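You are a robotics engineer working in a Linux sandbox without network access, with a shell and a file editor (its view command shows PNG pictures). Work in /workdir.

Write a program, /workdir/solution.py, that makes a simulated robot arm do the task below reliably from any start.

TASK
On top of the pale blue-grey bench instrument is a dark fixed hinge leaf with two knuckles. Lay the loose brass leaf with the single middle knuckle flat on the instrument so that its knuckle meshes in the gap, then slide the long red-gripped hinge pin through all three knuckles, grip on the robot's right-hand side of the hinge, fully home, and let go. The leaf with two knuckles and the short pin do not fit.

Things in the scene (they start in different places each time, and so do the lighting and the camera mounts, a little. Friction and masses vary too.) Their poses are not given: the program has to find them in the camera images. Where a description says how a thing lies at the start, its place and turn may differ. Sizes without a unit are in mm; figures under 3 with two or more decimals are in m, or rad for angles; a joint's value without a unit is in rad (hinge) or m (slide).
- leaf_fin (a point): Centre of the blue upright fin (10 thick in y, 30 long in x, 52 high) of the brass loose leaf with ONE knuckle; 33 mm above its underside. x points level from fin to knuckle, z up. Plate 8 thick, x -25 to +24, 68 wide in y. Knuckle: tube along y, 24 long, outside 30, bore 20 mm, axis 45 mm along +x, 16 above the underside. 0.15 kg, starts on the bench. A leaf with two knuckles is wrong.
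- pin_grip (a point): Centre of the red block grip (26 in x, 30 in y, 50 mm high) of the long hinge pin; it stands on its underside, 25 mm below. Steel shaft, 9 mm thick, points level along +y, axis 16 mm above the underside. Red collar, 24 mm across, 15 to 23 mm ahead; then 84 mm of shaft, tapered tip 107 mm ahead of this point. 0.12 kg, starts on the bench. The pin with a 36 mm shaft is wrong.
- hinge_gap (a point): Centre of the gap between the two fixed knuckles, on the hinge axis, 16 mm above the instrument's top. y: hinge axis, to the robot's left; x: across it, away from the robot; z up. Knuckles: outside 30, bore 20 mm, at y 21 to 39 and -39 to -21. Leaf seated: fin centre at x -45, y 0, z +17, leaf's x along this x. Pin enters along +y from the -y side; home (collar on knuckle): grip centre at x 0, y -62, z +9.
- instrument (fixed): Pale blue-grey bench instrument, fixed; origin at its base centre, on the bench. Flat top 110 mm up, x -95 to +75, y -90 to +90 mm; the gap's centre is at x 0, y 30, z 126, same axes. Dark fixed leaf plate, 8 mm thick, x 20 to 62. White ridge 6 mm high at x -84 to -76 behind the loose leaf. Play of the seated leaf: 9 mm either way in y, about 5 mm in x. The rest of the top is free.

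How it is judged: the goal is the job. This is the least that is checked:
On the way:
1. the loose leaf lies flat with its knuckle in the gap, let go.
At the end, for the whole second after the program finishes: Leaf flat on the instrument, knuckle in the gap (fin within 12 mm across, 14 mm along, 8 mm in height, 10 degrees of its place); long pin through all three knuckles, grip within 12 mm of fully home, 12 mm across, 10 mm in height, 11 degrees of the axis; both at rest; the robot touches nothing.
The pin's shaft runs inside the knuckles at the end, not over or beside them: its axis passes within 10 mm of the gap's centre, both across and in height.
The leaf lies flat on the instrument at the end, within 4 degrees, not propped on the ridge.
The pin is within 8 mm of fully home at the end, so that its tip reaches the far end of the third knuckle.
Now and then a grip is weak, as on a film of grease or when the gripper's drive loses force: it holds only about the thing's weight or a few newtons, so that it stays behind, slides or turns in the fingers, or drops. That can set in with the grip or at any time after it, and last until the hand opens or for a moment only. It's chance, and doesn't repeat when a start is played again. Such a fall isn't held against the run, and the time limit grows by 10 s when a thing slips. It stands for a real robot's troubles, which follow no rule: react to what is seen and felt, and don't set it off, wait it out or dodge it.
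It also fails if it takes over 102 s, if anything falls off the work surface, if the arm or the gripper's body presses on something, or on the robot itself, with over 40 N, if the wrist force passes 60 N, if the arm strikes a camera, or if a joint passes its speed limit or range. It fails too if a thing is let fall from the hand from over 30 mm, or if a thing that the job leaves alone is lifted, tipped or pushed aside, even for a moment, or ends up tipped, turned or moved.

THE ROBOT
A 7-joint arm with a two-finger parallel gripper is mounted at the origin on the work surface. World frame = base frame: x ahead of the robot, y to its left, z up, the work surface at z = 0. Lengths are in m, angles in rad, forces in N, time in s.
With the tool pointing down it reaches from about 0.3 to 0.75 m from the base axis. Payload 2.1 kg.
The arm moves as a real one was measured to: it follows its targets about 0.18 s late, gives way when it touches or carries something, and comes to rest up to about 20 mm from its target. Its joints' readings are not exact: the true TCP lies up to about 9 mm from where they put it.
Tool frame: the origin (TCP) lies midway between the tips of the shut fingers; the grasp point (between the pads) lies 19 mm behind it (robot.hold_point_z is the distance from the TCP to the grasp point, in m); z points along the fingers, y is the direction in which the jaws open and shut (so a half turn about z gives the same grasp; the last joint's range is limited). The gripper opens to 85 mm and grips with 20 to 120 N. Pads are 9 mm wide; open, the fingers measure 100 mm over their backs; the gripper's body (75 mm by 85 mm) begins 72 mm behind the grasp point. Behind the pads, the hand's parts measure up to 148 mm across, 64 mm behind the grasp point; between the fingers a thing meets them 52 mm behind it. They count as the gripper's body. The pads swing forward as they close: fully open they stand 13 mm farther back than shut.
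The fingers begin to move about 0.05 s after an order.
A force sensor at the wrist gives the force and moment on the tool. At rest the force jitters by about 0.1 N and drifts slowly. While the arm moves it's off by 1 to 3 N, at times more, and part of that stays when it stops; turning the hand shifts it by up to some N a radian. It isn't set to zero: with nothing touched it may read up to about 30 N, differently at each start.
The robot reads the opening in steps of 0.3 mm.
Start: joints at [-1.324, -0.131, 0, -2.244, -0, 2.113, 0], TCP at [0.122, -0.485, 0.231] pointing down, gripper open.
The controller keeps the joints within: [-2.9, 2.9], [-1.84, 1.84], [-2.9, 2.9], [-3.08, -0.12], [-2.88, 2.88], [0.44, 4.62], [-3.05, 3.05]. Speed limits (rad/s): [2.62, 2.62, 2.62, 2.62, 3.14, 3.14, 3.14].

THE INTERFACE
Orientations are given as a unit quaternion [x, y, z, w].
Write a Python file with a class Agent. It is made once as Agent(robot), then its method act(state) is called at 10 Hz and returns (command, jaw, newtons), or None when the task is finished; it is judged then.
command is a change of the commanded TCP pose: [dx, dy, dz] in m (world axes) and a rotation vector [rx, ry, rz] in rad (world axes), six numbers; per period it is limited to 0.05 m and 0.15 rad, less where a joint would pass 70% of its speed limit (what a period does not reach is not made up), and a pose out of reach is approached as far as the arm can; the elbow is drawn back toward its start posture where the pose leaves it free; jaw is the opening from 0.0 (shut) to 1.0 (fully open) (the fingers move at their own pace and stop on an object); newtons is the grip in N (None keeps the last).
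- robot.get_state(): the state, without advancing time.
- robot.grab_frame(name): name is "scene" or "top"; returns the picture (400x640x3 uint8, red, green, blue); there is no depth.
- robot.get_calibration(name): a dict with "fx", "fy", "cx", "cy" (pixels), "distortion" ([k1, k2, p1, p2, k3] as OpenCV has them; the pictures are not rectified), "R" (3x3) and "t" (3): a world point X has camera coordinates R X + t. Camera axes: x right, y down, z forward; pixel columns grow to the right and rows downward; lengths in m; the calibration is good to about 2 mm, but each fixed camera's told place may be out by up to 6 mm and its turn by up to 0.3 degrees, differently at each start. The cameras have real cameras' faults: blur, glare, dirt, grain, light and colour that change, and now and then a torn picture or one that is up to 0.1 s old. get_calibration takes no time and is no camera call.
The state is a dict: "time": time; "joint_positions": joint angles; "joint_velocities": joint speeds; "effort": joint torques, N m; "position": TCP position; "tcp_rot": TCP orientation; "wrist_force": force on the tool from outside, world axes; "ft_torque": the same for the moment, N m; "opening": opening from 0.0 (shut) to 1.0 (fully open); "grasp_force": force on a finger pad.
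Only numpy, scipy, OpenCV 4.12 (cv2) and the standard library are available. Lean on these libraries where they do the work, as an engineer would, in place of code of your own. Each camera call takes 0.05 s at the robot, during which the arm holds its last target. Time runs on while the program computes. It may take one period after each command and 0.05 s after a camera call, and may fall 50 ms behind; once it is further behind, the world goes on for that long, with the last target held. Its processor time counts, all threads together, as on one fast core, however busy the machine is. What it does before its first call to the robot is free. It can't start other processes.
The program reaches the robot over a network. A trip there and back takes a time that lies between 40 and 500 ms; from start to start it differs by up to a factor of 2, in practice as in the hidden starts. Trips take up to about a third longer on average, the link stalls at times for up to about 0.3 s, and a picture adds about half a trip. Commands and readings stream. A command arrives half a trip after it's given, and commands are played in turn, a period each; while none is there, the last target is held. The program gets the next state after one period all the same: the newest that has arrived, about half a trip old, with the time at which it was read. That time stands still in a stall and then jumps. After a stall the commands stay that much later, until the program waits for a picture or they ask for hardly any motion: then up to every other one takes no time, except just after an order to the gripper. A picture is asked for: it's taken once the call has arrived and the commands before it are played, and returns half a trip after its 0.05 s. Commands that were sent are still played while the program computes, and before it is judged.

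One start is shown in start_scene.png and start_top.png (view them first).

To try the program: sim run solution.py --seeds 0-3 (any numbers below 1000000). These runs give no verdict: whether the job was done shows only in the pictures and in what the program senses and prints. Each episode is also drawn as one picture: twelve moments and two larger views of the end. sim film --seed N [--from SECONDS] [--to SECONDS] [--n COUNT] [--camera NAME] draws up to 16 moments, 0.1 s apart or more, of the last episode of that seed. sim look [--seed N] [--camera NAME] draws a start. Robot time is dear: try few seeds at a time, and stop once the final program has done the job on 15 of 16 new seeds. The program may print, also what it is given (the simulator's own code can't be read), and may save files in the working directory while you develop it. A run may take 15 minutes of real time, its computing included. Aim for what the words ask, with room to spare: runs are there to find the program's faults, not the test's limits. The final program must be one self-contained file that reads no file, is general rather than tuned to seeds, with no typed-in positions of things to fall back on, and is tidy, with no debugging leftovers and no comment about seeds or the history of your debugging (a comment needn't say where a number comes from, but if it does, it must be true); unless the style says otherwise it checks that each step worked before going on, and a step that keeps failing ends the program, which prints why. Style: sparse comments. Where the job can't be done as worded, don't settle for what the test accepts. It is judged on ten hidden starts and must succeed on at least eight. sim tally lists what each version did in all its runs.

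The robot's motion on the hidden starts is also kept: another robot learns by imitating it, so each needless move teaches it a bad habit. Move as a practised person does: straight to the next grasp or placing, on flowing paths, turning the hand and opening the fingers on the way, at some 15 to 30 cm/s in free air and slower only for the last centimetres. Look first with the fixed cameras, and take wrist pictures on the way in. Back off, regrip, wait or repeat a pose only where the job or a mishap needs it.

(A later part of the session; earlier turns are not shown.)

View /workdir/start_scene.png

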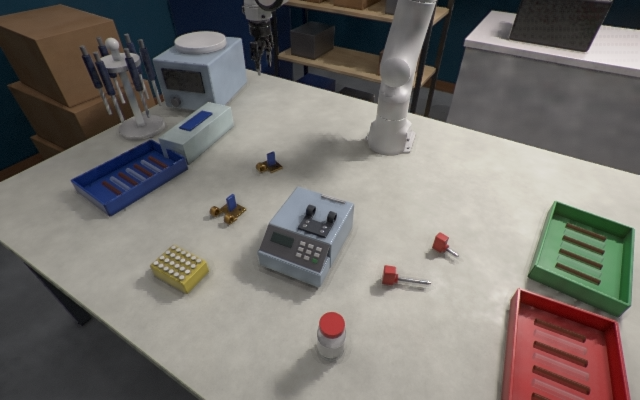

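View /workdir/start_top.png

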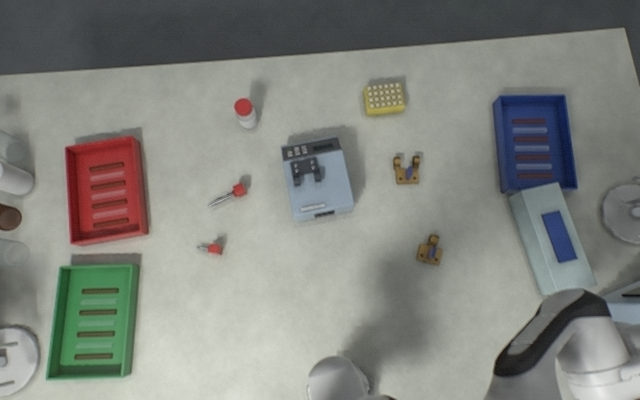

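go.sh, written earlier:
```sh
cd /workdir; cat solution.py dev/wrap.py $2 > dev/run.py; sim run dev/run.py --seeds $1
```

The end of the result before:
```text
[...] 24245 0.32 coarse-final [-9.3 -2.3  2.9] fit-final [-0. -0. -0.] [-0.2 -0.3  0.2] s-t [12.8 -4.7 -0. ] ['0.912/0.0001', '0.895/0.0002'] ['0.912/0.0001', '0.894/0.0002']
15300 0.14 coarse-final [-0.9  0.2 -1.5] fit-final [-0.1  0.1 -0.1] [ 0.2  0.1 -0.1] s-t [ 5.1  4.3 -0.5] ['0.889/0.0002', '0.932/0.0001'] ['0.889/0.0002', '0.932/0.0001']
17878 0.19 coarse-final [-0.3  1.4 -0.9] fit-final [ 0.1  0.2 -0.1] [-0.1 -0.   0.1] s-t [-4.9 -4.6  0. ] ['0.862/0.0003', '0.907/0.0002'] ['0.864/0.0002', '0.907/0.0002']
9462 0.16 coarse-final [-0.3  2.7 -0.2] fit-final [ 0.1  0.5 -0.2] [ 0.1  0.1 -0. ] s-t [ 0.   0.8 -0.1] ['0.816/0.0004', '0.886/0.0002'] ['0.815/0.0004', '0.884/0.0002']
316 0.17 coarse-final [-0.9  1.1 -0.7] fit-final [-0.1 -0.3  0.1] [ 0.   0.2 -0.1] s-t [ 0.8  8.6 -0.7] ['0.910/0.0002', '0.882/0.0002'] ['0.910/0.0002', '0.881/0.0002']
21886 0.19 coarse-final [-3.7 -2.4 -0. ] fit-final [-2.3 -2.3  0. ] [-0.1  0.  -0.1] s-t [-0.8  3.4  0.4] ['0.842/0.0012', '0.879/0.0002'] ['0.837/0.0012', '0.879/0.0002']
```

```bash
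cd /workdir/dev && export OMP_NUM_THREADS=1 && cat > /tmp/p.py <<'E'
from ed import *
sub("def find_instrument(views):","LEAF_MARKS",'''def find_instrument(views):
    """Correlate its dark hinge and panel with each view as seen from straight above; its pose in each view."""
    half, leeway = 120, 4
    offsets = np.arange(-half, half + 1) * 4 * MM
    centre = np.array([0.5, 0, TOP + 5 * MM])
    grid = centre + np.stack(np.meshgrid(offsets, offsets, [0]), -1)[:, :, 0]
    plans = [view.sample(view.image[..., 0].copy(), grid) for view in views]
    x, y = np.meshgrid(np.arange(-60, 97, 4), np.arange(-112, 57, 4))
    plate = (x > 20) & (x < 62) & (abs(y) < 39)
    knuckles = (x > -15) & (x <= 20) & (abs(abs(y) - 30) < 9)
    template = soften(np.float32(plate | knuckles | (x > 75)), 1.0)
    plans, template = [plan - soften(plan, 5) for plan in plans], soften(template, 5) - template
    found = []
    for yaw in range(-48, 49, 6):
        warp = cv2.getRotationMatrix2D((half, half), yaw, 1)
        scores = [cv2.matchTemplate(cv2.warpAffine(plan, warp, plan.shape), template, cv2.TM_CCOEFF_NORMED)
                  for plan in plans]
        joint = np.mean([cv2.dilate(score, None, iterations=leeway) for score in scores], axis=0)
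        _, best, _, place = cv2.minMaxLoc(joint)
        near = cv2.circle(np.zeros(joint.shape, np.uint8), place, 2 * leeway, 1, -1)
        peaks, R = [cv2.minMaxLoc(score, near)[3] for score in scores], turn(np.radians(yaw) * Z)
        found.append((best, [pose(centre + R @ ([offsets[col], offsets[row], 0] + mm(-x.min(), -y.min(), 11)), R)
                             for col, row in peaks]))
    score, poses = max(found, key=lambda f: f[0])
    return fit_each(views, INSTRUMENT, poses)[1] if score > 0.35 else None


''')
save()
E
PYTHONPATH=. python3 /tmp/p.py; sed -i "s/cap\['T'\]=P\[0\]/cap['T']=P/; s/f(T0)-(f(Q\[0\])+f(Q\[1\]))\/2/f(T0[0])-f(Q[0]),f(T0[1])-f(Q[1])/; s/,q(P),q(Q))/,q(P))/" ins.py; python3 ins.py; cat > res.py <<'E'
from allstarts import *
oa=solution.align_cameras
def al(C,S):
    px=[c.project([p[i][:3,3] for p in S]) for i,c in enumerate(C)];r=oa(C,S)
    print(np.round([norm(c.project([T[:3,3] for T in r])-u,axis=1) for c,u in zip(C,px)],2).tolist(),end=' ');return r
solution.align_cameras=al
class R3:
    def __init__(s,d):s.d=d
    def get_calibration(s,n):return s.d[1][n]
    def grab_frame(s,n):return s.d[2][n]
    def get_state(s):return {}
for s in starts():
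    a=Agent(R3(s));a.survey();print(s[0],f(a.hinge))
E
python3 res.py
```

```text
d0 0.18 coarse-final [ 0.3 -0.4 -2.2] [-1.2  0.7 -2.2] fit-final [-0.  0. -0.] [-0.1  0.  -0.1] s-t [-4.5  5.8 -0.1] ['0.891/0.0001', '0.866/0.0003']
d1 0.15 coarse-final [ 4.  -1.4  0.3] [-2.1 -2.6  0.2] fit-final [ 0.2 -0.2  0.2] [-0.2 -0.3  0.1] s-t [11.2 -5.7 -0.2] ['0.928/0.0002', '0.878/0.0002']
d2 0.16 coarse-final [-0.6 -3.6  0. ] [-3.1 -0.3  0.1] fit-final [-0.  -0.1  0. ] [-0.2 -0.1  0.1] s-t [-12.   -2.8   0.1] ['0.911/0.0003', '0.870/0.0002']
d3 0.15 coarse-final [ 1.4 -1.4  3.6] [-3.7 -1.   3.3] fit-final [-0.  -0.1  0. ] [-0.4 -0.5  0.3] s-t [ 2.5  5.1 -0.2] ['0.898/0.0001', '0.880/0.0003']
d4 0.23 coarse-final [ 3.7 -1.8 -1.1] [-1.1 -2.2 -1. ] fit-final [ 0.  -0.1  0.1] [-0.  0. -0.] s-t [ 3.1 -1.1  0. ] ['0.921/0.0002', '0.892/0.0002']
d5 0.22 coarse-final [ 3.5  2.3 -1.7] [-3.6  0.4 -1.3] fit-final [ 0.1  0.1 -0. ] [-0.1 -0.   0. ] s-t [1.6 0.3 0.4] ['0.893/0.0001', '0.919/0.0001']
d6 0.23 coarse-final [1.4 0.1 2.8] [-5.2  1.4  2.6] fit-final [ 0.  -0.1  0.1] [-0.4 -0.1  0.1] s-t [ 5.4  1.2 -0.2] ['0.897/0.0002', '0.911/0.0002']
d7 0.23 coarse-final [0.6 0.9 1.1] [-3.7  1.3  0.2] fit-final [ 0.  0. -0.] [-0.5 -0.1  0.2] s-t [ 0.1  4.  -0.9] ['0.899/0.0001', '0.844/0.0003']
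d8 0.18 coarse-final [ 3.1  1.1 -1.1] [-3.2 -1.3 -0.8] fit-final [0. 0. 0.] [-0.2 -0.2  0.1] s-t [5.2 2.8 0.4] ['0.829/0.0002', '0.887/0.0002']
d9 0.23 coarse-final [ 4.9  0.6 -1.5] [-2.6 -0.7 -1.6] fit-final [ 0.1  0.1 -0. ] [-0.3 -0.2  0.1] s-t [-7.9  2.7 -0.1] ['0.913/0.0002', '0.867/0.0002']
d10 0.25 coarse-final [ 1.3 -3.8  2.8] [-4.2 -0.5  2.8] fit-final [ 0.  -0.3  0.2] [-0.1 -0.   0. ] s-t [ 2.9  6.5 -0. ] ['0.911/0.0002', '0.884/0.0002']
d11 0.21 coarse-final [ 3.7  1.2 -0.5] [-3.  -0.  -0.2] fit-final [-0. -0. -0.] [-0.4 -0.1  0.1] s-t [ 5.1 -3.7  0.3] ['0.787/0.0003', '0.906/0.0001']
46810 0.22 coarse-final [-0.9 -1.9  2.4] [-3.8 -1.1  2.5] fit-final [ 0.  -0.2  0. ] [-0.2 -0.2  0.2] s-t [ 5.  -0.1  0. ] ['0.849/0.0002', '0.900/0.0002']
21212 0.17 coarse-final [ 0.3 -0.4 -0.1] [-2.6 -2.2 -0.5] fit-final [ 0.  -0.   0.1] [-0.3 -0.2  0.1] s-t [-6.9 -1.4 -0.4] ['0.920/0.0001', '0.880/0.0002']
4740 0.24 coarse-final [ 3.1 -1.4  3.1] [-4.9 -1.1  3.1] fit-final [ 0.  -0.1  0.1] [-0.1 -0.1  0. ] s-t [ 4.6 -1.1 -0. ] ['0.815/0.0003', '0.798/0.0003']
9667 0.19 coarse-final [ 2.7  2.9 -0.2] [-3.2  0.1 -0.4] fit-final [ 0.1  0.2 -0.1] [-0.1  0.   0. ] s-t [ 2.8 -0.6 -0.2] ['0.843/0.0002', '0.871/0.0002']
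29905 0.22 coarse-final [ 1.3  2.5 -2.1] [-2.3  0.6 -1.6] fit-final [ 0.1  0.4 -0.2] [-0.1  0.2 -0.1] s-t [10.  12.7  0.5] ['0.851/0.0003', '0.899/0.0003']
24245 0.21 coarse-final [ 0.3 -3.9  2.9] [-2.9 -0.7  2.9] fit-final [ 0.1 -0.1  0.1] [-0.3 -0.2  0.2] s-t [12.8 -4.7 -0. ] ['0.913/0.0001', '0.894/0.0002']
15300 0.15 coarse-final [ 1.3  1.1 -1.2] [-2.3  3.1 -1.7] fit-final [ 0.   0.1 -0.1] [-0.1  0.  -0. ] s-t [ 5.1  4.3 -0.4] ['0.889/0.0002', '0.932/0.0001']
17878 0.14 coarse-final [ 1.3 -0.2 -0.9] [-2.   3.  -0.9] fit-final [ 0. -0.  0.] [ 0.   0.1 -0. ] s-t [-4.9 -4.6  0.1] ['0.864/0.0002', '0.907/0.0002']
9462 0.15 coarse-final [ 3.7  2.3 -0.2] [-4.3 -1.  -0.3] fit-final [ 0.   0.2 -0.1] [-0.2 -0.1  0.1] s-t [ 0.   0.8 -0.1] ['0.816/0.0004', '0.880/0.0002']
316 0.15 coarse-final [ 3.5 -0.1 -0.3] [-1.3  1.5 -1. ] fit-final [ 0.  -0.1  0.1] [-0.2  0.2 -0.1] s-t [ 0.8  8.6 -0.7] ['0.911/0.0002', '0.882/0.0002']
21886 0.16 coarse-final [ 3.2 -1.9  0.5] [-0.1 -0.6  0.2] fit-final [ 0.1 -0.   0.1] [-0.  -0.2  0.1] s-t [16.7  5.3 -0.3] ['0.831/0.0002', '0.879/0.0002']
[[0.2, 0.05, 0.42, 0.2, 0.27], [0.14, 0.04, 0.42, 0.08, 0.3]] d0 [591.3  63.3  -9.8]
[[0.07, 0.08, 0.11, 0.03, 0.15], [0.06, 0.07, 0.12, 0.03, 0.1]] d1 [590.  110.6  11.9]
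[[0.09, 0.16, 0.12, 0.13, 0.15], [0.09, 0.07, 0.12, 0.1, 0.26]] d2 [607.5  57.1 -12. ]
[[0.12, 0.09, 0.15, 0.06, 0.01], [0.13, 0.08, 0.17, 0.05, 0.01]] d3 [574.9  54.5   2.7]
[[0.07, 0.21, 0.13, 0.01, 0.03], [0.08, 0.14, 0.14, 0.01, 0.04]] d4 [615.   96.1  -4.9]
[[0.07, 0.18, 0.02, 0.08, 0.16], [0.08, 0.17, 0.02, 0.06, 0.19]] d5 [621.1  76.3 -10.5]
[[0.24, 0.31, 0.13, 0.15, 0.03], [0.21, 0.26, 0.18, 0.14, 0.04]] d6 [599.7  63.6  -2.6]
[[0.16, 0.11, 0.03, 0.13, 0.09], [0.14, 0.11, 0.04, 0.07, 0.11]] d7 [603.3 102.2  -6.5]
[[0.21, 0.09, 0.36, 0.05, 0.01], [0.21, 0.05, 0.3, 0.05, 0.01]] d8 [587.9 108.1   7. ]
[[0.34, 0.32, 0.16, 0.05, 0.11], [0.28, 0.1, 0.17, 0.03, 0.16]] d9 [611.5  62.4   7.6]
[[0.17, 0.13, 0.06, 0.06, 0.15], [0.19, 0.09, 0.06, 0.04, 0.17]] d10 [623.9  55.8  -8.7]
[[0.17, 0.23, 0.04, 0.24, 0.15], [0.13, 0.16, 0.04, 0.21, 0.2]] d11 [579.5  73.1 -11.6]
[[0.13, 0.25, 0.32, 0.12, 0.05], [0.14, 0.19, 0.22, 0.09, 0.05]] 46810 [588.  108.3  -8.3]
[[0.16, 0.09, 0.02, 0.16, 0.14], [0.16, 0.05, 0.02, 0.07, 0.14]] 21212 [616.8 100.7  -5.6]
[[0.09, 0.22, 0.07, 0.05, 0.05], [0.09, 0.11, 0.07, 0.05, 0.06]] 4740 [605.6  69.8   9. ]
[[0.11, 0.07, 0.03, 0.17, 0.11], [0.09, 0.06, 0.02, 0.17, 0.13]] 9667 [610.3  99.1 -11.7]
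[[0.06, 0.18, 0.16, 0.12, 0.13], [0.06, 0.13, 0.17, 0.06, 0.15]] 29905 [602.4  72.3  -4.2]
[[0.12, 0.07, 0.08, 0.09, 0.03], [0.1, 0.05, 0.06, 0.07, 0.04]] 24245 [614.2  54.2  -2.8]
[[0.2, 0.18, 0.15, 0.01, 0.22], [0.16, 0.08, 0.1, 0.01, 0.25]] 15300 [598.   93.1 -10.6]
[[0.1, 0.1, 0.03, 0.12, 0.13], [0.12, 0.09, 0.03, 0.12, 0.15]] 17878 [599.5 109.6 -11.1]
[[0.39, 0.08, 0.18, 0.05, 0.16], [0.22, 0.06, 0.14, 0.04, 0.15]] 9462 [584.1  68.8   0.2]
[[0.08, 0.09, 0.14, 0.09, 0.11], [0.09, 0.09, 0.23, 0.08, 0.07]] 316 [616.2  76.8 -11.3]
[[0.16, 0.09, 0.19, 0.13, 0.09], [0.19, 0.08, 0.08, 0.2, 0.07]] 21886 [612.9  78.9  -0.3]
```

```bash
cd /workdir/dev && export OMP_NUM_THREADS=1 && cat > /tmp/p.py <<'E'
from ed import *
rep('''on things of known height; the things' poses."""''','''on things of known height; the things' poses and pixel errors."""''')
rep("""    points = arrange(least_squares(residuals, np.zeros(len(spread) + 2 * len(start)), loss='soft_l1', max_nfev=8).x)
    return [pose(p, Rotation.from_matrix([T[:3, :3] for T in poses]).mean().as_matrix())
            for p, poses in zip(points, sightings)]
""","""    points = arrange(least_squares(residuals, np.zeros(len(spread) + 2 * len(start)), loss='soft_l1', max_nfev=8).x)
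    errors = sum(norm(camera.project(points) - uv, axis=1) for camera, uv in zip(cameras, pixels))
    return [pose(p, Rotation.from_matrix([T[:3, :3] for T in poses]).mean().as_matrix())
            for p, poses in zip(points, sightings)], errors
""")
sub("            missing = [name for name","        self.spares = list(zip(",'''            missing = [name for name, seen in (('instrument', hinge), ('leaf', leaves and leaves[0][0]),
                                               ('long pin', pins and pins[0][0])) if not seen]
            if missing:
                continue
            sightings = [hinge] + [poses for _, poses in leaves[:1] + pins[:1] + leaves[1:2] + pins[1:2]]
            places, errors = align_cameras([view.camera for view in views], sightings)
            if errors[:3].max() < 2:
                break
        else:
            raise Failure('could not find the ' + ' or the '.join(missing) if missing else 'the cameras disagree')
        self.hinge, self.leaf.pose, self.pin.pose, *spares = places
''')
save()
E
PYTHONPATH=. python3 /tmp/p.py; cat > stress.py <<'E'
from allstarts import *
class R3:
    def __init__(s,cal,im):s.cal=cal;s.im=im;s.n=0
    def get_calibration(s,n):return s.cal[n]
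    def grab_frame(s,n):s.n+=1;return s.im[n]
    def get_state(s):return {}
g=np.random.default_rng(int(sys.argv[1]));bad=0;W=[]
for s in starts():
    a=Agent(R3(s[1],s[2]));a.survey()
    for rep in range(3):
        cal={}
        for n,c in a.cameras.items():
            e=g.choice([-1,1],3)*g.uniform(.6,1,3);r=g.choice([-1,1],3)*g.uniform(.6,1,3)
            R=c.R@turn(r*np.radians(.3));cal[n]=dict(s[1][n],R=R,t=-R@(c.eye+e*6*MM))
        b=Agent(R3(cal,s[2]))
        dis=norm((lambda P:P[0]-P[1])([Camera(cal[n]).at_height(a.cameras[n].project(a.hinge[:3,3])[0],.126) for n in cal]))*1e3
        try:b.survey()
        except Failure as e: print(s[0],'dis %.0f'%dis,e);bad+=1;continue
        px=[max(norm(a.cameras[n].project(A[:3,3])-b.cameras[n].project(B[:3,3])) for n in cal) for A,B in((a.hinge,b.hinge),(a.leaf.pose,b.leaf.pose),(a.pin.pose,b.pin.pose))]
        ya=[np.degrees(abs(between(A,B)[5])) for A,B in((a.hinge,b.hinge),(a.leaf.pose,b.leaf.pose),(a.pin.pose,b.pin.pose))]
        W.append(px+ya+[dis])
        if max(px)>.7 or max(ya)>2.5 or len(b.spares)!=2: print(s[0],'dis %.0f'%dis,np.round(px,2),np.round(ya,1),len(b.spares))
print('bad',bad,'max',np.max(W,0).round(2).tolist(),'median',np.median(W,0).round(2).tolist())
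E
(python3 stress.py 0 > /tmp/s0 & python3 stress.py 1 > /tmp/s1; wait); cat /tmp/s0 /tmp/s1
```

```text
46810 dis 17 [0.1 0.1 0.2] [0.  0.  6.8] 2
bad 0 max [0.46, 0.66, 0.52, 0.45, 1.43, 6.8, 31.35] median [0.26, 0.14, 0.15, 0.15, 0.2, 0.3, 10.55]
d4 dis 26 [0.1 0.8 0.1] [0.2 0.1 0.1] 2
d10 dis 29 [0.3 0.8 0.2] [0.1 0.  0.5] 2
29905 dis 24 could not find the leaf
bad 1 max [0.57, 0.76, 0.66, 0.41, 1.11, 0.9, 31.16] median [0.25, 0.18, 0.18, 0.12, 0.22, 0.2, 12.99]
```

```bash
cd /workdir/dev && export OMP_NUM_THREADS=1 && cat > st2.py <<'E'
from allstarts import *
import inspect
exec(open('stress.py').read().split('g=np')[0])
src=inspect.getsource(solution.find_leaves).replace("        if score > 0.65:","        LOG.append(((point[:2]*1e3).round().tolist(),round(tries[0][0],2),round(tries[1][0],2)))\n        if score > 0.65:");solution.LOG=[];exec(src,solution.__dict__)
g=np.random.default_rng(3);s=[s for s in starts() if s[0]==29905][0]
a=Agent(R3(s[1],s[2]));a.survey();print(a.leaf.pose[:2,3]*1e3,solution.LOG);n_bad=0
for rep in range(40):
    cal={}
    for n,c in a.cameras.items():
        e=g.choice([-1,1],3)*g.uniform(.6,1,3);r=g.choice([-1,1],3)*g.uniform(.6,1,3)
        R=c.R@turn(r*np.radians(.3));cal[n]=dict(s[1][n],R=R,t=-R@(c.eye+e*6*MM))
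    solution.LOG.clear();V=[View(Camera(cal[n]),s[2][n]) for n in ('scene','top')];L=solution.find_leaves(V)
    if len(L)<2 or not L[0][0]: print(solution.LOG,[(Camera(cal[n]).at_height(a.cameras[n].project(a.leaf.pose[:3,3])[0],.033)[:2]*1e3).round() for n in cal])
E
python3 st2.py
```

```text
[ 489.  -153.9] [([465.0, -300.0], 0.73, 0.85), ([485.0, -160.0], 0.85, 0.64), ([525.0, -550.0], 0.52, 0.51), ([800.0, -195.0], 0.39, 0.38)]
[([460.0, -180.0], 0.55, 0.49), ([445.0, -320.0], 0.63, 0.59), ([475.0, -280.0], 0.73, 0.85), ([485.0, -105.0], 0.3, 0.31)] [array([ 473., -171.]), array([ 491., -142.])]
[([475.0, -185.0], 0.73, 0.6), ([455.0, -325.0], 0.64, 0.64), ([535.0, -550.0], 0.53, 0.51), ([800.0, -215.0], 0.39, 0.39)] [array([ 485., -173.]), array([ 498., -154.])]
[([460.0, -180.0], 0.58, 0.51), ([440.0, -320.0], 0.6, 0.61), ([485.0, -305.0], 0.73, 0.85), ([800.0, -225.0], 0.38, 0.39)] [array([ 470., -166.]), array([ 500., -164.])]
[([475.0, -175.0], 0.66, 0.58), ([455.0, -315.0], 0.66, 0.61), ([540.0, -545.0], 0.53, 0.51), ([725.0, -545.0], 0.44, 0.39)] [array([ 489., -163.]), array([ 477., -143.])]
```

```bash
cd /workdir/dev && export OMP_NUM_THREADS=1 && cat > /tmp/p.py <<'E'
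from ed import *
rep("camera.window(points, 3), camera.window(points, 10)","camera.window(points, 3), camera.window(points, 10 if shape is PIN_GRIP else 15)")
rep('''def find_leaves(views):''','''def distinct(tries):
    """Of (score, poses, ...) tries, the good ones, and only the best at each place."""
    kept = []
    for entry in sorted(tries, key=lambda f: -f[0]):
        if entry[0] > 0.65 and all(norm((entry[1][-1] - other[1][-1])[:3, 3]) > 25 * MM for other in kept):
            kept.append(entry)
    return kept


def find_leaves(views):''')
sub("    found = []\n    for point in blobs(views, LEAF_MARKS","    return [f[1:] for f in sorted(found, key=lambda f: (not",'''    points, found = blobs(views, LEAF_MARKS, 0, 0.015) + 33 * MM * Z, []
    tries = [(*best_turn(views, shape, point, 20), shape) for point in points for shape in (LEAF, WRONG_LEAF)]
    for _, poses, shape in distinct(tries):
        match, poses = fit_each(views, shape, poses)
        found.append((match, shape is LEAF, poses))
''')
rep("[poses for score, poses in tries if score > 0.65]","[poses for _, poses in distinct(tries)]")
save()
E
PYTHONPATH=. python3 /tmp/p.py; (python3 stress.py 2 > /tmp/s0 & python3 stress.py 1 > /tmp/s1; wait); cat /tmp/s0 /tmp/s1; python3 - <<'E'
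from allstarts import *
import time
for s in starts():
    V=views(s);t=time.process_time();L=find_leaves(V);print([l[0] for l in L],'%.2f'%(time.process_time()-t),end=' ')
E
```

```text
d4 dis 11 [0.1 0.7 0.4] [0.  0.3 0.7] 2
46810 dis 5 [0.2 0.1 0.2] [0.2 0.3 5.3] 2
46810 dis 22 [0.2 0.7 0.5] [0.2 0.4 5.3] 2
bad 0 max [0.44, 0.73, 0.53, 0.48, 1.24, 5.3, 27.7] median [0.23, 0.16, 0.15, 0.14, 0.24, 0.4, 12.02]
d4 dis 26 [0.1 0.8 0.1] [0.2 0.1 0.1] 2
d10 dis 29 [0.3 0.8 0.2] [0.1 0.  0.5] 2
bad 0 max [0.57, 0.76, 0.66, 0.41, 1.11, 0.9, 31.16] median [0.25, 0.18, 0.18, 0.12, 0.21, 0.2, 13.29]
[True, False] 0.35 [True, False] 0.34 [True, False] 0.42 [True, False] 0.37 [True, False] 0.34 [True, False] 0.70 [True, False] 0.52 [True, False] 0.34 [True, False] 0.62 [True, False] 0.61 [True, False] 0.35 [True, False] 0.36 [True, False] 0.59 [True, False] 0.37 [True, False] 0.48 [True, False] 0.50 [True, False] 0.60 [True, False] 0.38 [True, False] 0.51 [True, False] 0.63 [True, False] 0.64 [True, False] 0.36 [True, False] 0.64
```

```bash
cd /workdir; awk 'length>120' solution.py; sim run solution.py --seeds 110,200-203
```

```text
seed 110: ran (25.38 s, 0.85 s of it while the program computed)
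  peaks (forces smoothed over 0.04 s; joint_speed as a share of its limit): {'wrist_N': 8.06, 'joint_speed': 0.29}
  printed:
    Done. Across and along the hinge, the leaf is [2.5 0.3] mm and the pin [ 1.3 -0.5] mm off.
seed 200: ran (29.25 s, 0.79 s of it while the program computed)
  peaks (forces smoothed over 0.04 s; joint_speed as a share of its limit): {'wrist_N': 8.23, 'joint_speed': 0.17}
  printed:
    The pin stopped 20 mm short: easing back.
    Done. Across and along the hinge, the leaf is [-1.9  0.2] mm and the pin [-1.2 -0.7] mm off.
seed 201: ran (25.93 s, 0.8 s of it while the program computed)
  peaks (forces smoothed over 0.04 s; joint_speed as a share of its limit): {'wrist_N': 8.34, 'joint_speed': 0.3}
  printed:
    Done. Across and along the hinge, the leaf is [-0.9 -0.5] mm and the pin [-0.5  0.4] mm off.
seed 202: ran (23.77 s, 0.52 s of it while the program computed)
  peaks (forces smoothed over 0.04 s; joint_speed as a share of its limit): {'wrist_N': 6.49, 'joint_speed': 0.21}
  printed:
    Done. Across and along the hinge, the leaf is [1.5 0.7] mm and the pin [3.6 0.6] mm off.
seed 203: ran (25.56 s, 0.72 s of it while the program computed)
  peaks (forces smoothed over 0.04 s; joint_speed as a share of its limit): {'wrist_N': 7.59, 'joint_speed': 0.24}
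  printed:
    Done. Across and along the hinge, the leaf is [-0.9  0.7] mm and the pin [3.6 1.7] mm off.
seed 110 drawn, picture: /workdir/pics/film_66_110.png
seed 200 drawn, picture: /workdir/pics/film_66_200.png
seed 201 drawn, picture: /workdir/pics/film_66_201.png
seed 202 drawn, picture: /workdir/pics/film_66_202.png
seed 203 drawn, picture: /workdir/pics/film_66_203.png
5 run
```

```bash
cd /workdir; sim run solution.py --seeds 204-207; python3 dev/endsheet.py 110 $(seq 200 207)
```

View /workdir/pics/r.png

```text
seed 204: ran (26.88 s, 0.53 s of it while the program computed)
  peaks (forces smoothed over 0.04 s; joint_speed as a share of its limit): {'wrist_N': 8.38, 'joint_speed': 0.32}
  printed:
    The pin stopped 81 mm short: easing back.
    Done. Across and along the hinge, the leaf is [ 2.6 -0.7] mm and the pin [ 2.9 -0.8] mm off.
seed 205: ran (24.32 s, 1.2 s of it while the program computed)
  peaks (forces smoothed over 0.04 s; joint_speed as a share of its limit): {'wrist_N': 6.41, 'joint_speed': 0.33}
  printed:
    Done. Across and along the hinge, the leaf is [ 0.4 -0.2] mm and the pin [-0.7  0.3] mm off.
seed 206: ran (24.78 s, 1.13 s of it while the program computed)
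  peaks (forces smoothed over 0.04 s; joint_speed as a share of its limit): {'wrist_N': 6.5, 'joint_speed': 0.3}
  printed:
    Done. Across and along the hinge, the leaf is [ 0.6 -0.6] mm and the pin [ 0.8 -0.3] mm off.
seed 207: ran (24.02 s, 0.75 s of it while the program computed)
  peaks (forces smoothed over 0.04 s; joint_speed as a share of its limit): {'wrist_N': 6.8, 'joint_speed': 0.23}
  printed:
    Done. Across and along the hinge, the leaf is [4.9 1.1] mm and the pin [ 2.  -0.2] mm off.
seed 204 drawn, picture: /workdir/pics/film_70_204.png
seed 205 drawn, picture: /workdir/pics/film_70_205.png
seed 206 drawn, picture: /workdir/pics/film_70_206.png
seed 207 drawn, picture: /workdir/pics/film_70_207.png
4 run
```

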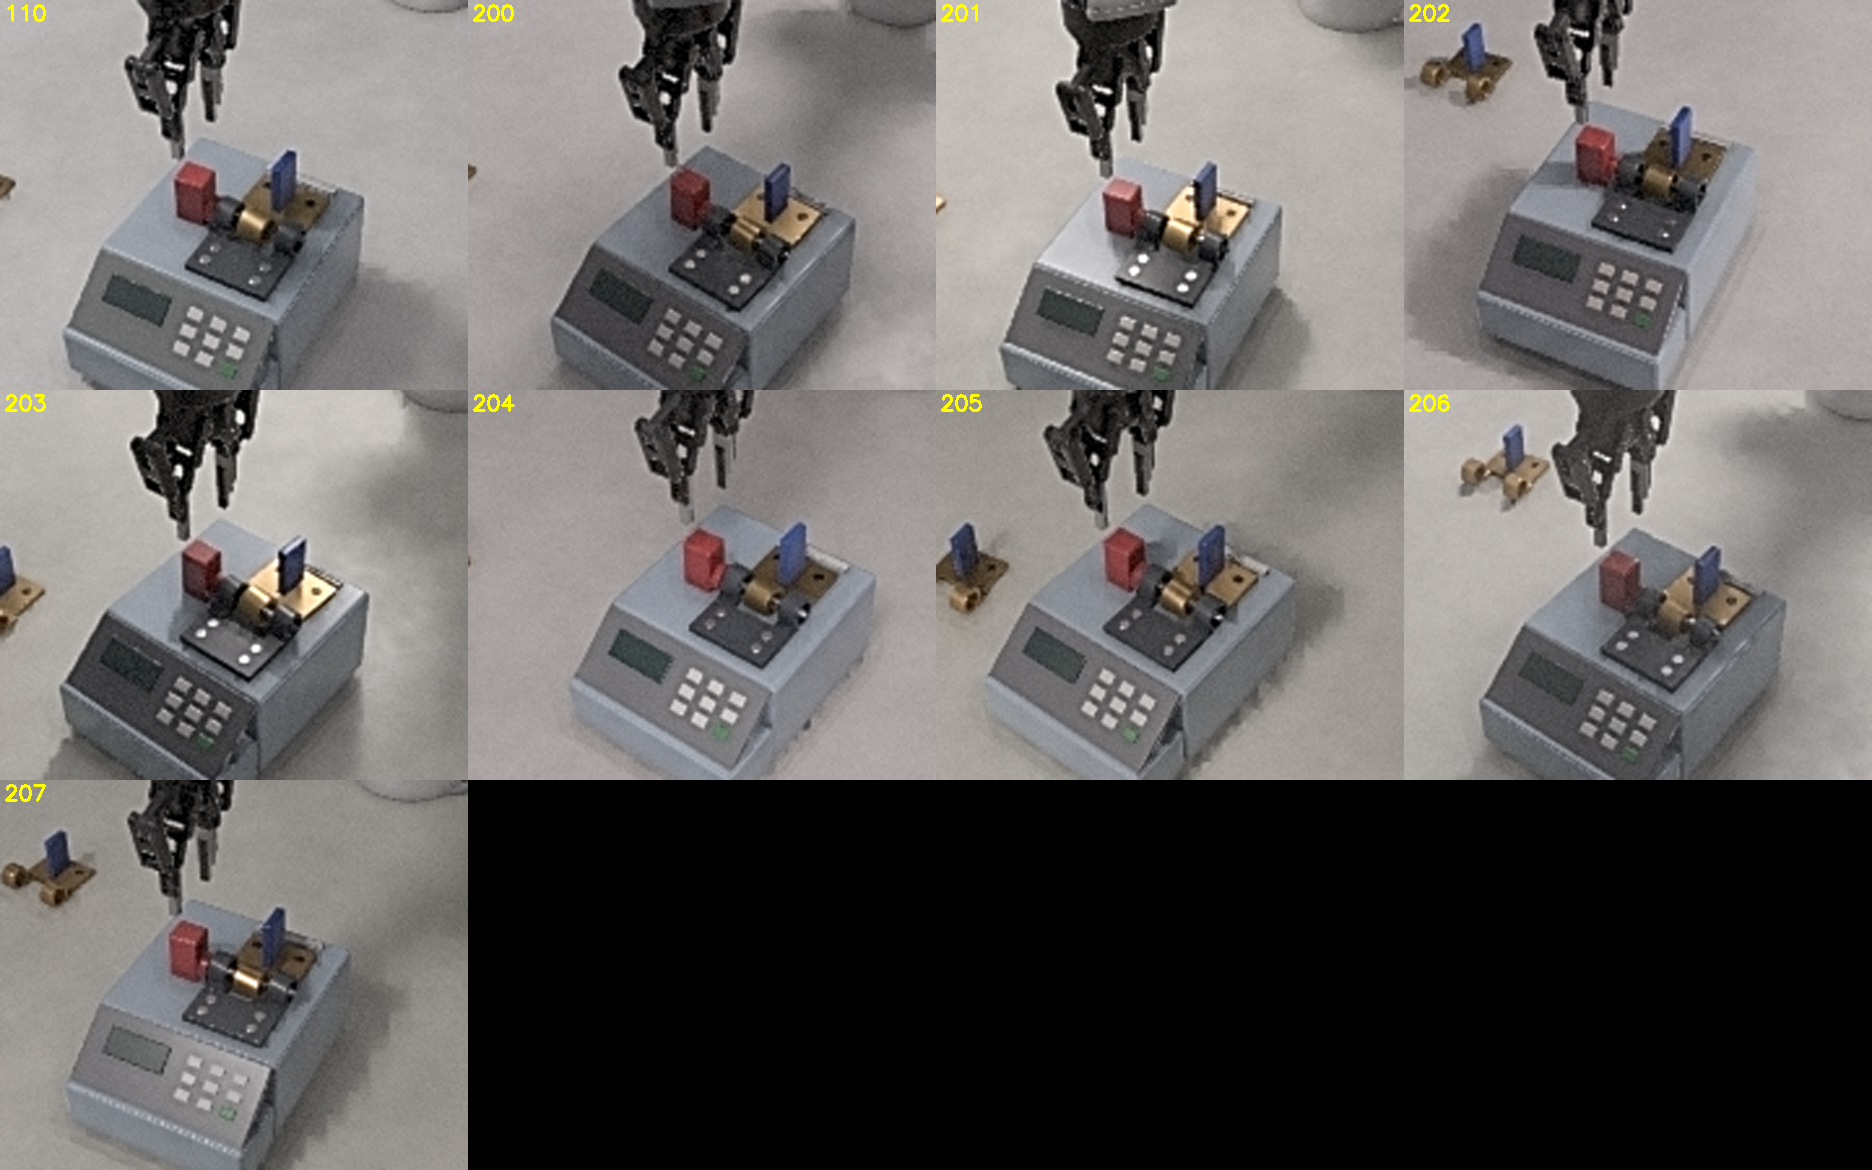

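```bash
cd /workdir/dev && cp ../solution.py solution_v_a.py && cat > /tmp/p.py <<'E'
from ed import *
rep("""    def loosen(self, pivot=0.06):""","""    def droop(self, angle):
        self.base_turn = self.base_turn @ turn(-angle * X)
        self.P[14, 14] += (angle / 2) ** 2

    def loosen(self, pivot=0.06):""")
rep("""        if not threaded:
            yield from self.bring(""","""        if not threaded:
            self.belief.droop(PIN_DROOP)
            yield from self.bring(""")
rep("PIN_START_Y = -157 * MM\n","PIN_START_Y = -157 * MM\nPIN_DROOP = np.radians(1.5)\n")
save()
E
PYTHONPATH=. python3 /tmp/p.py; cd ..; bash dev/go.sh 200,204 | cut -c1-200 | tee /tmp/o; python3 - <<'E'
import pickle,re,numpy as np
np.set_printoptions(suppress=True,precision=1,linewidth=200)
for k in re.findall(r'log (\d+)',open('/tmp/o').read()):
  d=pickle.load(open('/workdir/log/r%s.pkl'%k,'rb'));H=np.linalg.inv(d['hinge']);print(k)
  for l in d['log']:
    if 'slide_in' in l['w']: print('%.1f'%l['st']['time'],(H@l['hand'])[:3,3]*1e3,(H@l['aim'])[:3,3]*1e3,H[:3,:3]@l['F'],np.degrees(np.linalg.norm((l['hand']-l['aim'])[:3,:3])/1.414).round(1))
E
```

```text
seed 200: ran (26.45 s, 0.82 s of it while the program computed)
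  peaks (forces smoothed over 0.04 s; joint_speed as a share of its limit): {'wrist_N': 7.45, 'joint_speed': 0.18}
  printed:
    5.4 fit m0.92 hue0.28 dpart [ 2.7 -2.1 -0.7  2.1] dhand [-1.  -3.1  3.4] at [ -72.4 -330.7  -93.7   -0.     0.     5.3] 0.08s
        res [-3.  -1.8 -2.1 -2.8  3.8] sd [1.3 1.3 2.4 1.2 1.4] surprise 1.4 cl 0.0 -> [ -73.8 -331.8  -95.2   -0.1   -0.1    4. ] h [-2.3 -0.  -5.7] [ 0.   0.  -0.9]
    8.9 fit m0.91 hue0.38 dpart [-0.3 -0.1  0.3  0.1] dhand [ 0.2  0.  -0.2] at [-42.6   0.4  55.1  -0.1  -0.1   0. ] 0.04s
        res [-0.   0.5 -0.   0.1 -0.  -0.3] sd [0.8 0.9 2.  1.7 1.3 1.5] surprise 0.3 cl 0.0 -> [-42.7   0.3  54.8  -0.1  -0.1   0.1] h [-2.  -0.1 -6.9] [ 0. -0. -1.]
    10.4 touch -0.0 [-44.8   0.5  17.   -0.1  -0.1   0. ] h [-2.  -0.1 -6.9] [ 0. -0. -1.] e [-6.1 -0.5  1.3  1.5  9.8 -2.1]
    11.2 fit m0.91 hue0.37 dpart [-1.3 -0.9  0.   1.2] dhand [ 0.2 -0.7  0.1] at [-45.9  -0.5  17.    0.    0.    1.2] 0.08s
    15.3 fit m0.86 hue0.32 dpart [ 0.6 -0.2 -0.6  0. ] dhand [-1.3 -1.6  1.2] at [-266.2  310.9 -102.1   -0.     0.1   -9.2] 0.04s
        res [-0.2 -0.8 -1.6  1.8] sd [1.2 1.3 1.2 1.6] surprise 1.1 cl 0.0 -> [-267.8  310.8 -103.6   -0.1    0.2   -9.1] h [-1.1  0.  -9.9] [0. 0. 0.]
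    19.4 fit m0.77 hue0.35 dpart [-2.3 -1.2  2.9  0. ] dhand [ 0.5  0.3 -0.6] at [  -3.  -157.2   18.5   -3.7    0.2   -2. ] 0.08s
        res [-0.5  3.9  2.4  0.1 -0.8] sd [1.6 1.3 0.7 1.2 1.4] surprise 2.7 cl 0.0 -> [  -2.3 -156.8   16.2   -4.2    0.1   -2.2] h [ -1.6  -0.1 -13.1] [ 0.  -0.5  2.2]
    22.6 short 0.9 [  0.9 -62.9  10.2  -1.   -0.2  -0.2] h [ -1.6  -0.1 -13.1] [ 0.  -0.5  2.2] e [-6.9 -0.4  1.2  3.4 10.5 -3.2]
    24.6 fit m0.88 hue0.44 dpart [-0.3  0.5  0.   0. ] dhand [ 1.  -0.  -0.9] at [  0.6 -62.4   9.    0.    0.   -0.2] 0.07s
    25.0 fit m0.91 hue0.41 dpart [-1.1  0.9  0.   2.2] dhand [ 0.9  0.  -0.8] at [-47.1   0.3  17.    0.    0.    3.4] 0.12s
    Done. Across and along the hinge, the leaf is [-2.1  0.3] mm and the pin [ 0.6 -0.4] mm off.
    log 6842
seed 204: ran (24.43 s, 0.74 s of it while the program computed)
  peaks (forces smoothed over 0.04 s; joint_speed as a share of its limit): {'wrist_N': 7.54, 'joint_speed': 0.32}
  printed:
    4.8 fit m0.97 hue0.22 dpart [ 0.1 -0.4  0.3  0.7] dhand [ 0.8 -0.5 -0.3] at [-123.6 -387.4  -92.9   -0.     0.    -3.6] 0.06s
        res [-0.5  0.3 -0.7 -0.8 -0.6] sd [0.9 1.  2.1 1.2 1.4] surprise 0.3 cl 0.0 -> [-123.5 -387.2  -92.8   -0.1   -0.    -3.9] h [ -4.7   0.  -10.8] [ 0.   0.  -0.3]
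    8.1 fit m0.97 hue0.30 dpart [-0.2 -0.7  0.5  1. ] dhand [ 1.3 -2.2 -0.2] at [-43.   -1.1  55.1  -0.   -0.8   1. ] 0.10s
        res [-0.7  0.6  0.6 -0.8 -2.4 -0.7] sd [0.7 0.7 1.3 1.2 1.1 1.1] surprise 1.6 cl 0.0 -> [-43.2  -1.5  54.6  -0.1  -0.3   0.7] h [ -5.8  -0.1 -11.1] [ 0.   0.1 -0.9]
    9.7 touch -0.1 [-43.8   0.2  16.9  -0.1  -0.2   0. ] h [ -5.8  -0.1 -11.1] [ 0.   0.1 -0.9] e [-5.3 -1.2 -3.4  0.7 12.7 -2.5]
    10.4 fit m0.96 hue0.21 dpart [-0.3 -1.1  0.   0.7] dhand [ 0.9 -0.8 -0.5] at [-43.9  -0.9  17.    0.    0.    0.7] 0.06s
    14.1 fit m0.90 hue0.56 dpart [ 0.1 -1.1  0.   0. ] dhand [ 0.6 -2.2 -0.4] at [-132.6  202.2 -101.2    0.     0.1    6.8] 0.04s
        res [-1.1  0.   0.  -2.2 -0.6] sd [0.9 0.9 0.7 1.1 1.5] surprise 1.4 cl 0.0 -> [-132.9  202.1 -101.5   -0.     0.2    6.8] h [ -0.7  -0.  -12.5] [ 0.   0.  -0.1]
    17.6 fit m0.94 hue0.78 dpart [-0.7  0.1  0.5  0. ] dhand [ 0.7  0.2 -0.8] at [  -0.2 -156.1   15.5   -3.8    0.2    0.8] 0.05s
        res [ 0.3  0.8 -0.6  0.  -1.1] sd [0.9 0.8 0.7 1.1 1.2] surprise 1.2 cl 0.0 -> [   0.1 -156.2   15.1   -3.6    0.2    0.3] h [ -0.7  -0.1 -13.6] [ 0.   0.2 -0.4]
    20.7 short 0.9 [  0.5 -62.9  10.6  -1.2   0.1  -0.2] h [ -0.7  -0.1 -13.6] [ 0.   0.2 -0.4] e [-5.4 -1.2 -4.2  3.2 14.  -3.8]
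    22.6 fit m0.95 hue0.68 dpart [0.1 0.5 0.  0. ] dhand [ 0.6 -0.5 -0.3] at [  0.6 -62.3   9.    0.    0.   -0.2] 0.04s
    22.9 fit m0.94 hue0.22 dpart [1.5 0.1 0.  0.1] dhand [ 0.6 -0.5 -0.3] at [-42.4  -0.6  17.    0.    0.    0.8] 0.17s
    Done. Across and along the hinge, the leaf is [ 2.6 -0.6] mm and the pin [ 0.6 -0.3] mm off.
    log 2863
seed 200 drawn, picture: /workdir/pics/film_72_200.png
seed 204 drawn, picture: /workdir/pics/film_72_204.png
2 run
6842
19.1 [  -2.2 -155.7    3. ] [  -1.7 -156.     3.5] [0. 0. 0.] 0.2
19.6 [  -2.1 -155.8    3. ] [  -1.6 -155.6    3.4] [-0.1  0.   0. ] 0.3
19.7 [  -2.1 -155.7    2.9] [  -1.4 -154.6    3.3] [-0.2 -0.1 -0.1] 0.6
19.8 [  -2.1 -155.6    2.9] [  -1.1 -153.     3.2] [-0.2 -0.1 -0.2] 1.0
19.9 [  -2.  -155.4    2.9] [  -0.8 -150.8    3.1] [ 0.1 -0.2  0.2] 1.5
20.0 [  -2.  -155.     2.7] [  -0.6 -147.9    3. ] [-0.3 -0.1  0.2] 1.8
20.1 [  -2.1 -154.     2.5] [  -0.5 -144.5    2.9] [ 0.1 -0.2 -0.1] 1.8
20.2 [  -2.  -152.4    2.4] [  -0.4 -140.7    2.9] [ 0.  -0.3 -0.1] 1.4
20.3 [  -1.1 -150.3    2.8] [  -0.4 -136.8    2.9] [ 0.1 -0.5 -0.1] 0.8
20.4 [  -0.4 -147.3    3. ] [  -0.4 -132.7    2.9] [ 0.3 -0.4 -0.2] 0.4
20.5 [   0.  -143.9    3. ] [  -0.4 -128.5    2.7] [-0.3  0.2  0.9] 0.1
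20.6 [   0.3 -140.3    2.9] [  -0.4 -123.8    2.4] [ 0.7 -1.1 -0.8] 0.2
20.7 [   0.8 -137.6    2.6] [  -0.4 -118.7    1.9] [ 0.8 -1.3 -0.9] 0.5
20.8 [   1.2 -134.2    2.2] [  -0.4 -113.2    1.1] [ 0.  -0.6 -0.4] 0.9
20.9 [   1.2 -128.7    1.9] [  -0.4 -107.4    0.2] [ 0.7 -1.2 -0.3] 1.3
21.0 [   1.1 -123.2    1.7] [  -0.4 -101.5   -0.8] [ 1.  -0.5 -1. ] 1.7
21.1 [   0.9 -118.4    1.3] [ -0.4 -95.5  -1.6] [ 0.4 -0.4 -0.8] 2.1
21.2 [   0.5 -112.7    0.7] [ -0.4 -89.6  -2.3] [ 1.3  0.2 -1.1] 2.2
21.3 [   0.3 -106.3   -0.2] [ -0.4 -84.   -2.7] [ 0.7 -0.2 -0. ] 1.9
21.4 [   0.1 -100.8   -0.9] [ -0.4 -78.8  -2.9] [ 0.1 -0.5 -0.3] 1.5
21.5 [ -0.3 -94.3  -1.7] [ -0.4 -74.1  -3. ] [ 0.4  0.3 -0.2] 1.0
21.6 [ -0.6 -88.5  -2.2] [ -0.4 -70.1  -3. ] [ 0.4 -0.1 -0.2] 0.6
21.7 [ -0.9 -83.5  -2.6] [ -0.4 -66.4  -3. ] [ 0.4 -0.  -0.3] 0.4
21.8 [ -0.4 -78.9  -3. ] [ -0.4 -62.9  -3. ] [ 1.  -1.2 -1.3] 0.2
21.9 [  0.3 -75.6  -3.2] [ -0.4 -59.4  -3. ] [ 1.4 -1.1 -1.4] 0.1
22.0 [  0.8 -71.9  -3.2] [ -0.4 -55.9  -3. ] [ 0.5 -0.4 -0.9] 0.1
22.1 [  0.9 -68.   -3.2] [ -0.4 -52.4  -3. ] [ 0.8 -0.2 -0.7] 0.2
22.2 [  1.  -64.8  -3.2] [ -0.4 -48.9  -3. ] [ 1.4 -0.5 -0.8] 0.2
22.3 [  1.1 -61.3  -3.1] [ -0.4 -45.4  -3. ] [ 0.5 -3.4  0.8] 0.3
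22.4 [  1.1 -61.2  -3.1] [ -0.4 -42.2  -3. ] [-0.4 -3.6  0.7] 0.2
22.5 [  1.1 -61.1  -3. ] [  1.1 -61.1  -3. ] [ 0.  -4.5  0.1] 0.0
2863
17.3 [   0.1 -156.     1.5] [   0.3 -155.9    2.6] [0. 0. 0.] 0.2
17.8 [   0.2 -156.     1.4] [   0.3 -155.4    2.6] [-0.1  0.1 -0.3] 0.2
17.9 [   0.2 -156.     1.4] [   0.4 -154.3    2.6] [-0.1  0.2 -0.2] 0.2
18.0 [   0.2 -155.8    1.4] [   0.5 -152.5    2.5] [-0.1  0.1 -0.3] 0.3
18.1 [   0.1 -155.4    1.3] [   0.5 -149.9    2.5] [-0.1 -0.1 -0.2] 0.4
18.2 [   0.1 -154.7    1.2] [   0.6 -146.7    2.5] [-0.  -0.2 -0.5] 0.5
18.3 [   0.1 -153.4    1.2] [   0.6 -143.     2.5] [-0.1 -0.7 -0.2] 0.6
18.4 [  -0.  -151.2    1.1] [   0.6 -139.1    2.5] [ 0.  -0.3  0.4] 0.5
18.5 [  -0.1 -148.1    1. ] [   0.6 -135.1    2.5] [ 0.1 -0.   0.1] 0.5
18.6 [  -0.2 -144.2    1. ] [   0.6 -130.9    2.4] [-0.1 -0.2 -0.3] 0.4
18.7 [   0.2 -139.4    1.4] [   0.6 -126.4    2.1] [-0.1  0.2 -0.3] 0.3
18.8 [   0.7 -135.5    1.9] [   0.6 -121.5    1.6] [ 0.6 -0.1 -0.5] 0.4
18.9 [   0.9 -131.7    2.4] [   0.6 -116.     0.9] [ 0.  -0.7 -0.9] 0.7
19.0 [   0.9 -127.9    2.6] [   0.6 -110.3    0. ] [-0.4 -0.1  0. ] 1.1
19.1 [   0.8 -123.7    2.7] [   0.6 -104.3   -0.9] [-0.3  0.  -0.3] 1.5
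19.2 [   0.6 -119.     2.4] [  0.6 -98.4  -1.8] [ 0.2 -0.4 -0.6] 1.9
19.3 [   0.1 -113.     1.7] [  0.6 -92.5  -2.6] [ 0.2  0.  -0.4] 1.8
19.4 [  -0.1 -106.9    0.8] [  0.6 -86.7  -3.1] [-0.4 -0.4  0.3] 1.6
19.5 [  -0.  -101.1   -0.2] [  0.6 -81.3  -3.4] [ 0.5  0.3 -0.7] 1.2
19.6 [ -0.  -95.5  -1.2] [  0.6 -76.5  -3.5] [-0.3  1.3 -0.8] 0.8
19.7 [ -0.  -90.1  -2.1] [  0.6 -72.3  -3.5] [0. 0. 0.] 0.4
19.8 [  0.  -84.9  -2.7] [  0.6 -68.6  -3.5] [ 0.  -0.5 -0. ] 0.2
19.9 [  0.1 -79.8  -3. ] [  0.6 -65.1  -3.5] [ 0.  -0.6 -0.2] 0.1
20.0 [  0.2 -75.6  -3.1] [  0.6 -61.6  -3.5] [ 0.3 -0.3  0. ] 0.1
20.1 [  0.3 -71.3  -3.1] [  0.6 -58.1  -3.5] [ 0.1 -0.3 -0.5] 0.1
20.2 [  0.5 -67.3  -3.2] [  0.6 -54.6  -3.5] [ 0.2  0.2 -0.2] 0.1
20.3 [  0.6 -63.7  -3.2] [  0.6 -51.1  -3.5] [ 0.1 -0.3 -0. ] 0.1
20.4 [  0.7 -62.4  -3.2] [  0.6 -47.6  -3.5] [-0.4 -3.2  0.4] 0.1
20.5 [  0.6 -62.4  -3.2] [  0.6 -44.2  -3.5] [-0.5 -3.5  0.3] 0.1
20.6 [  0.6 -62.3  -3.1] [  0.6 -62.3  -3.1] [-0.2 -4.8  0.4] 0.0
```

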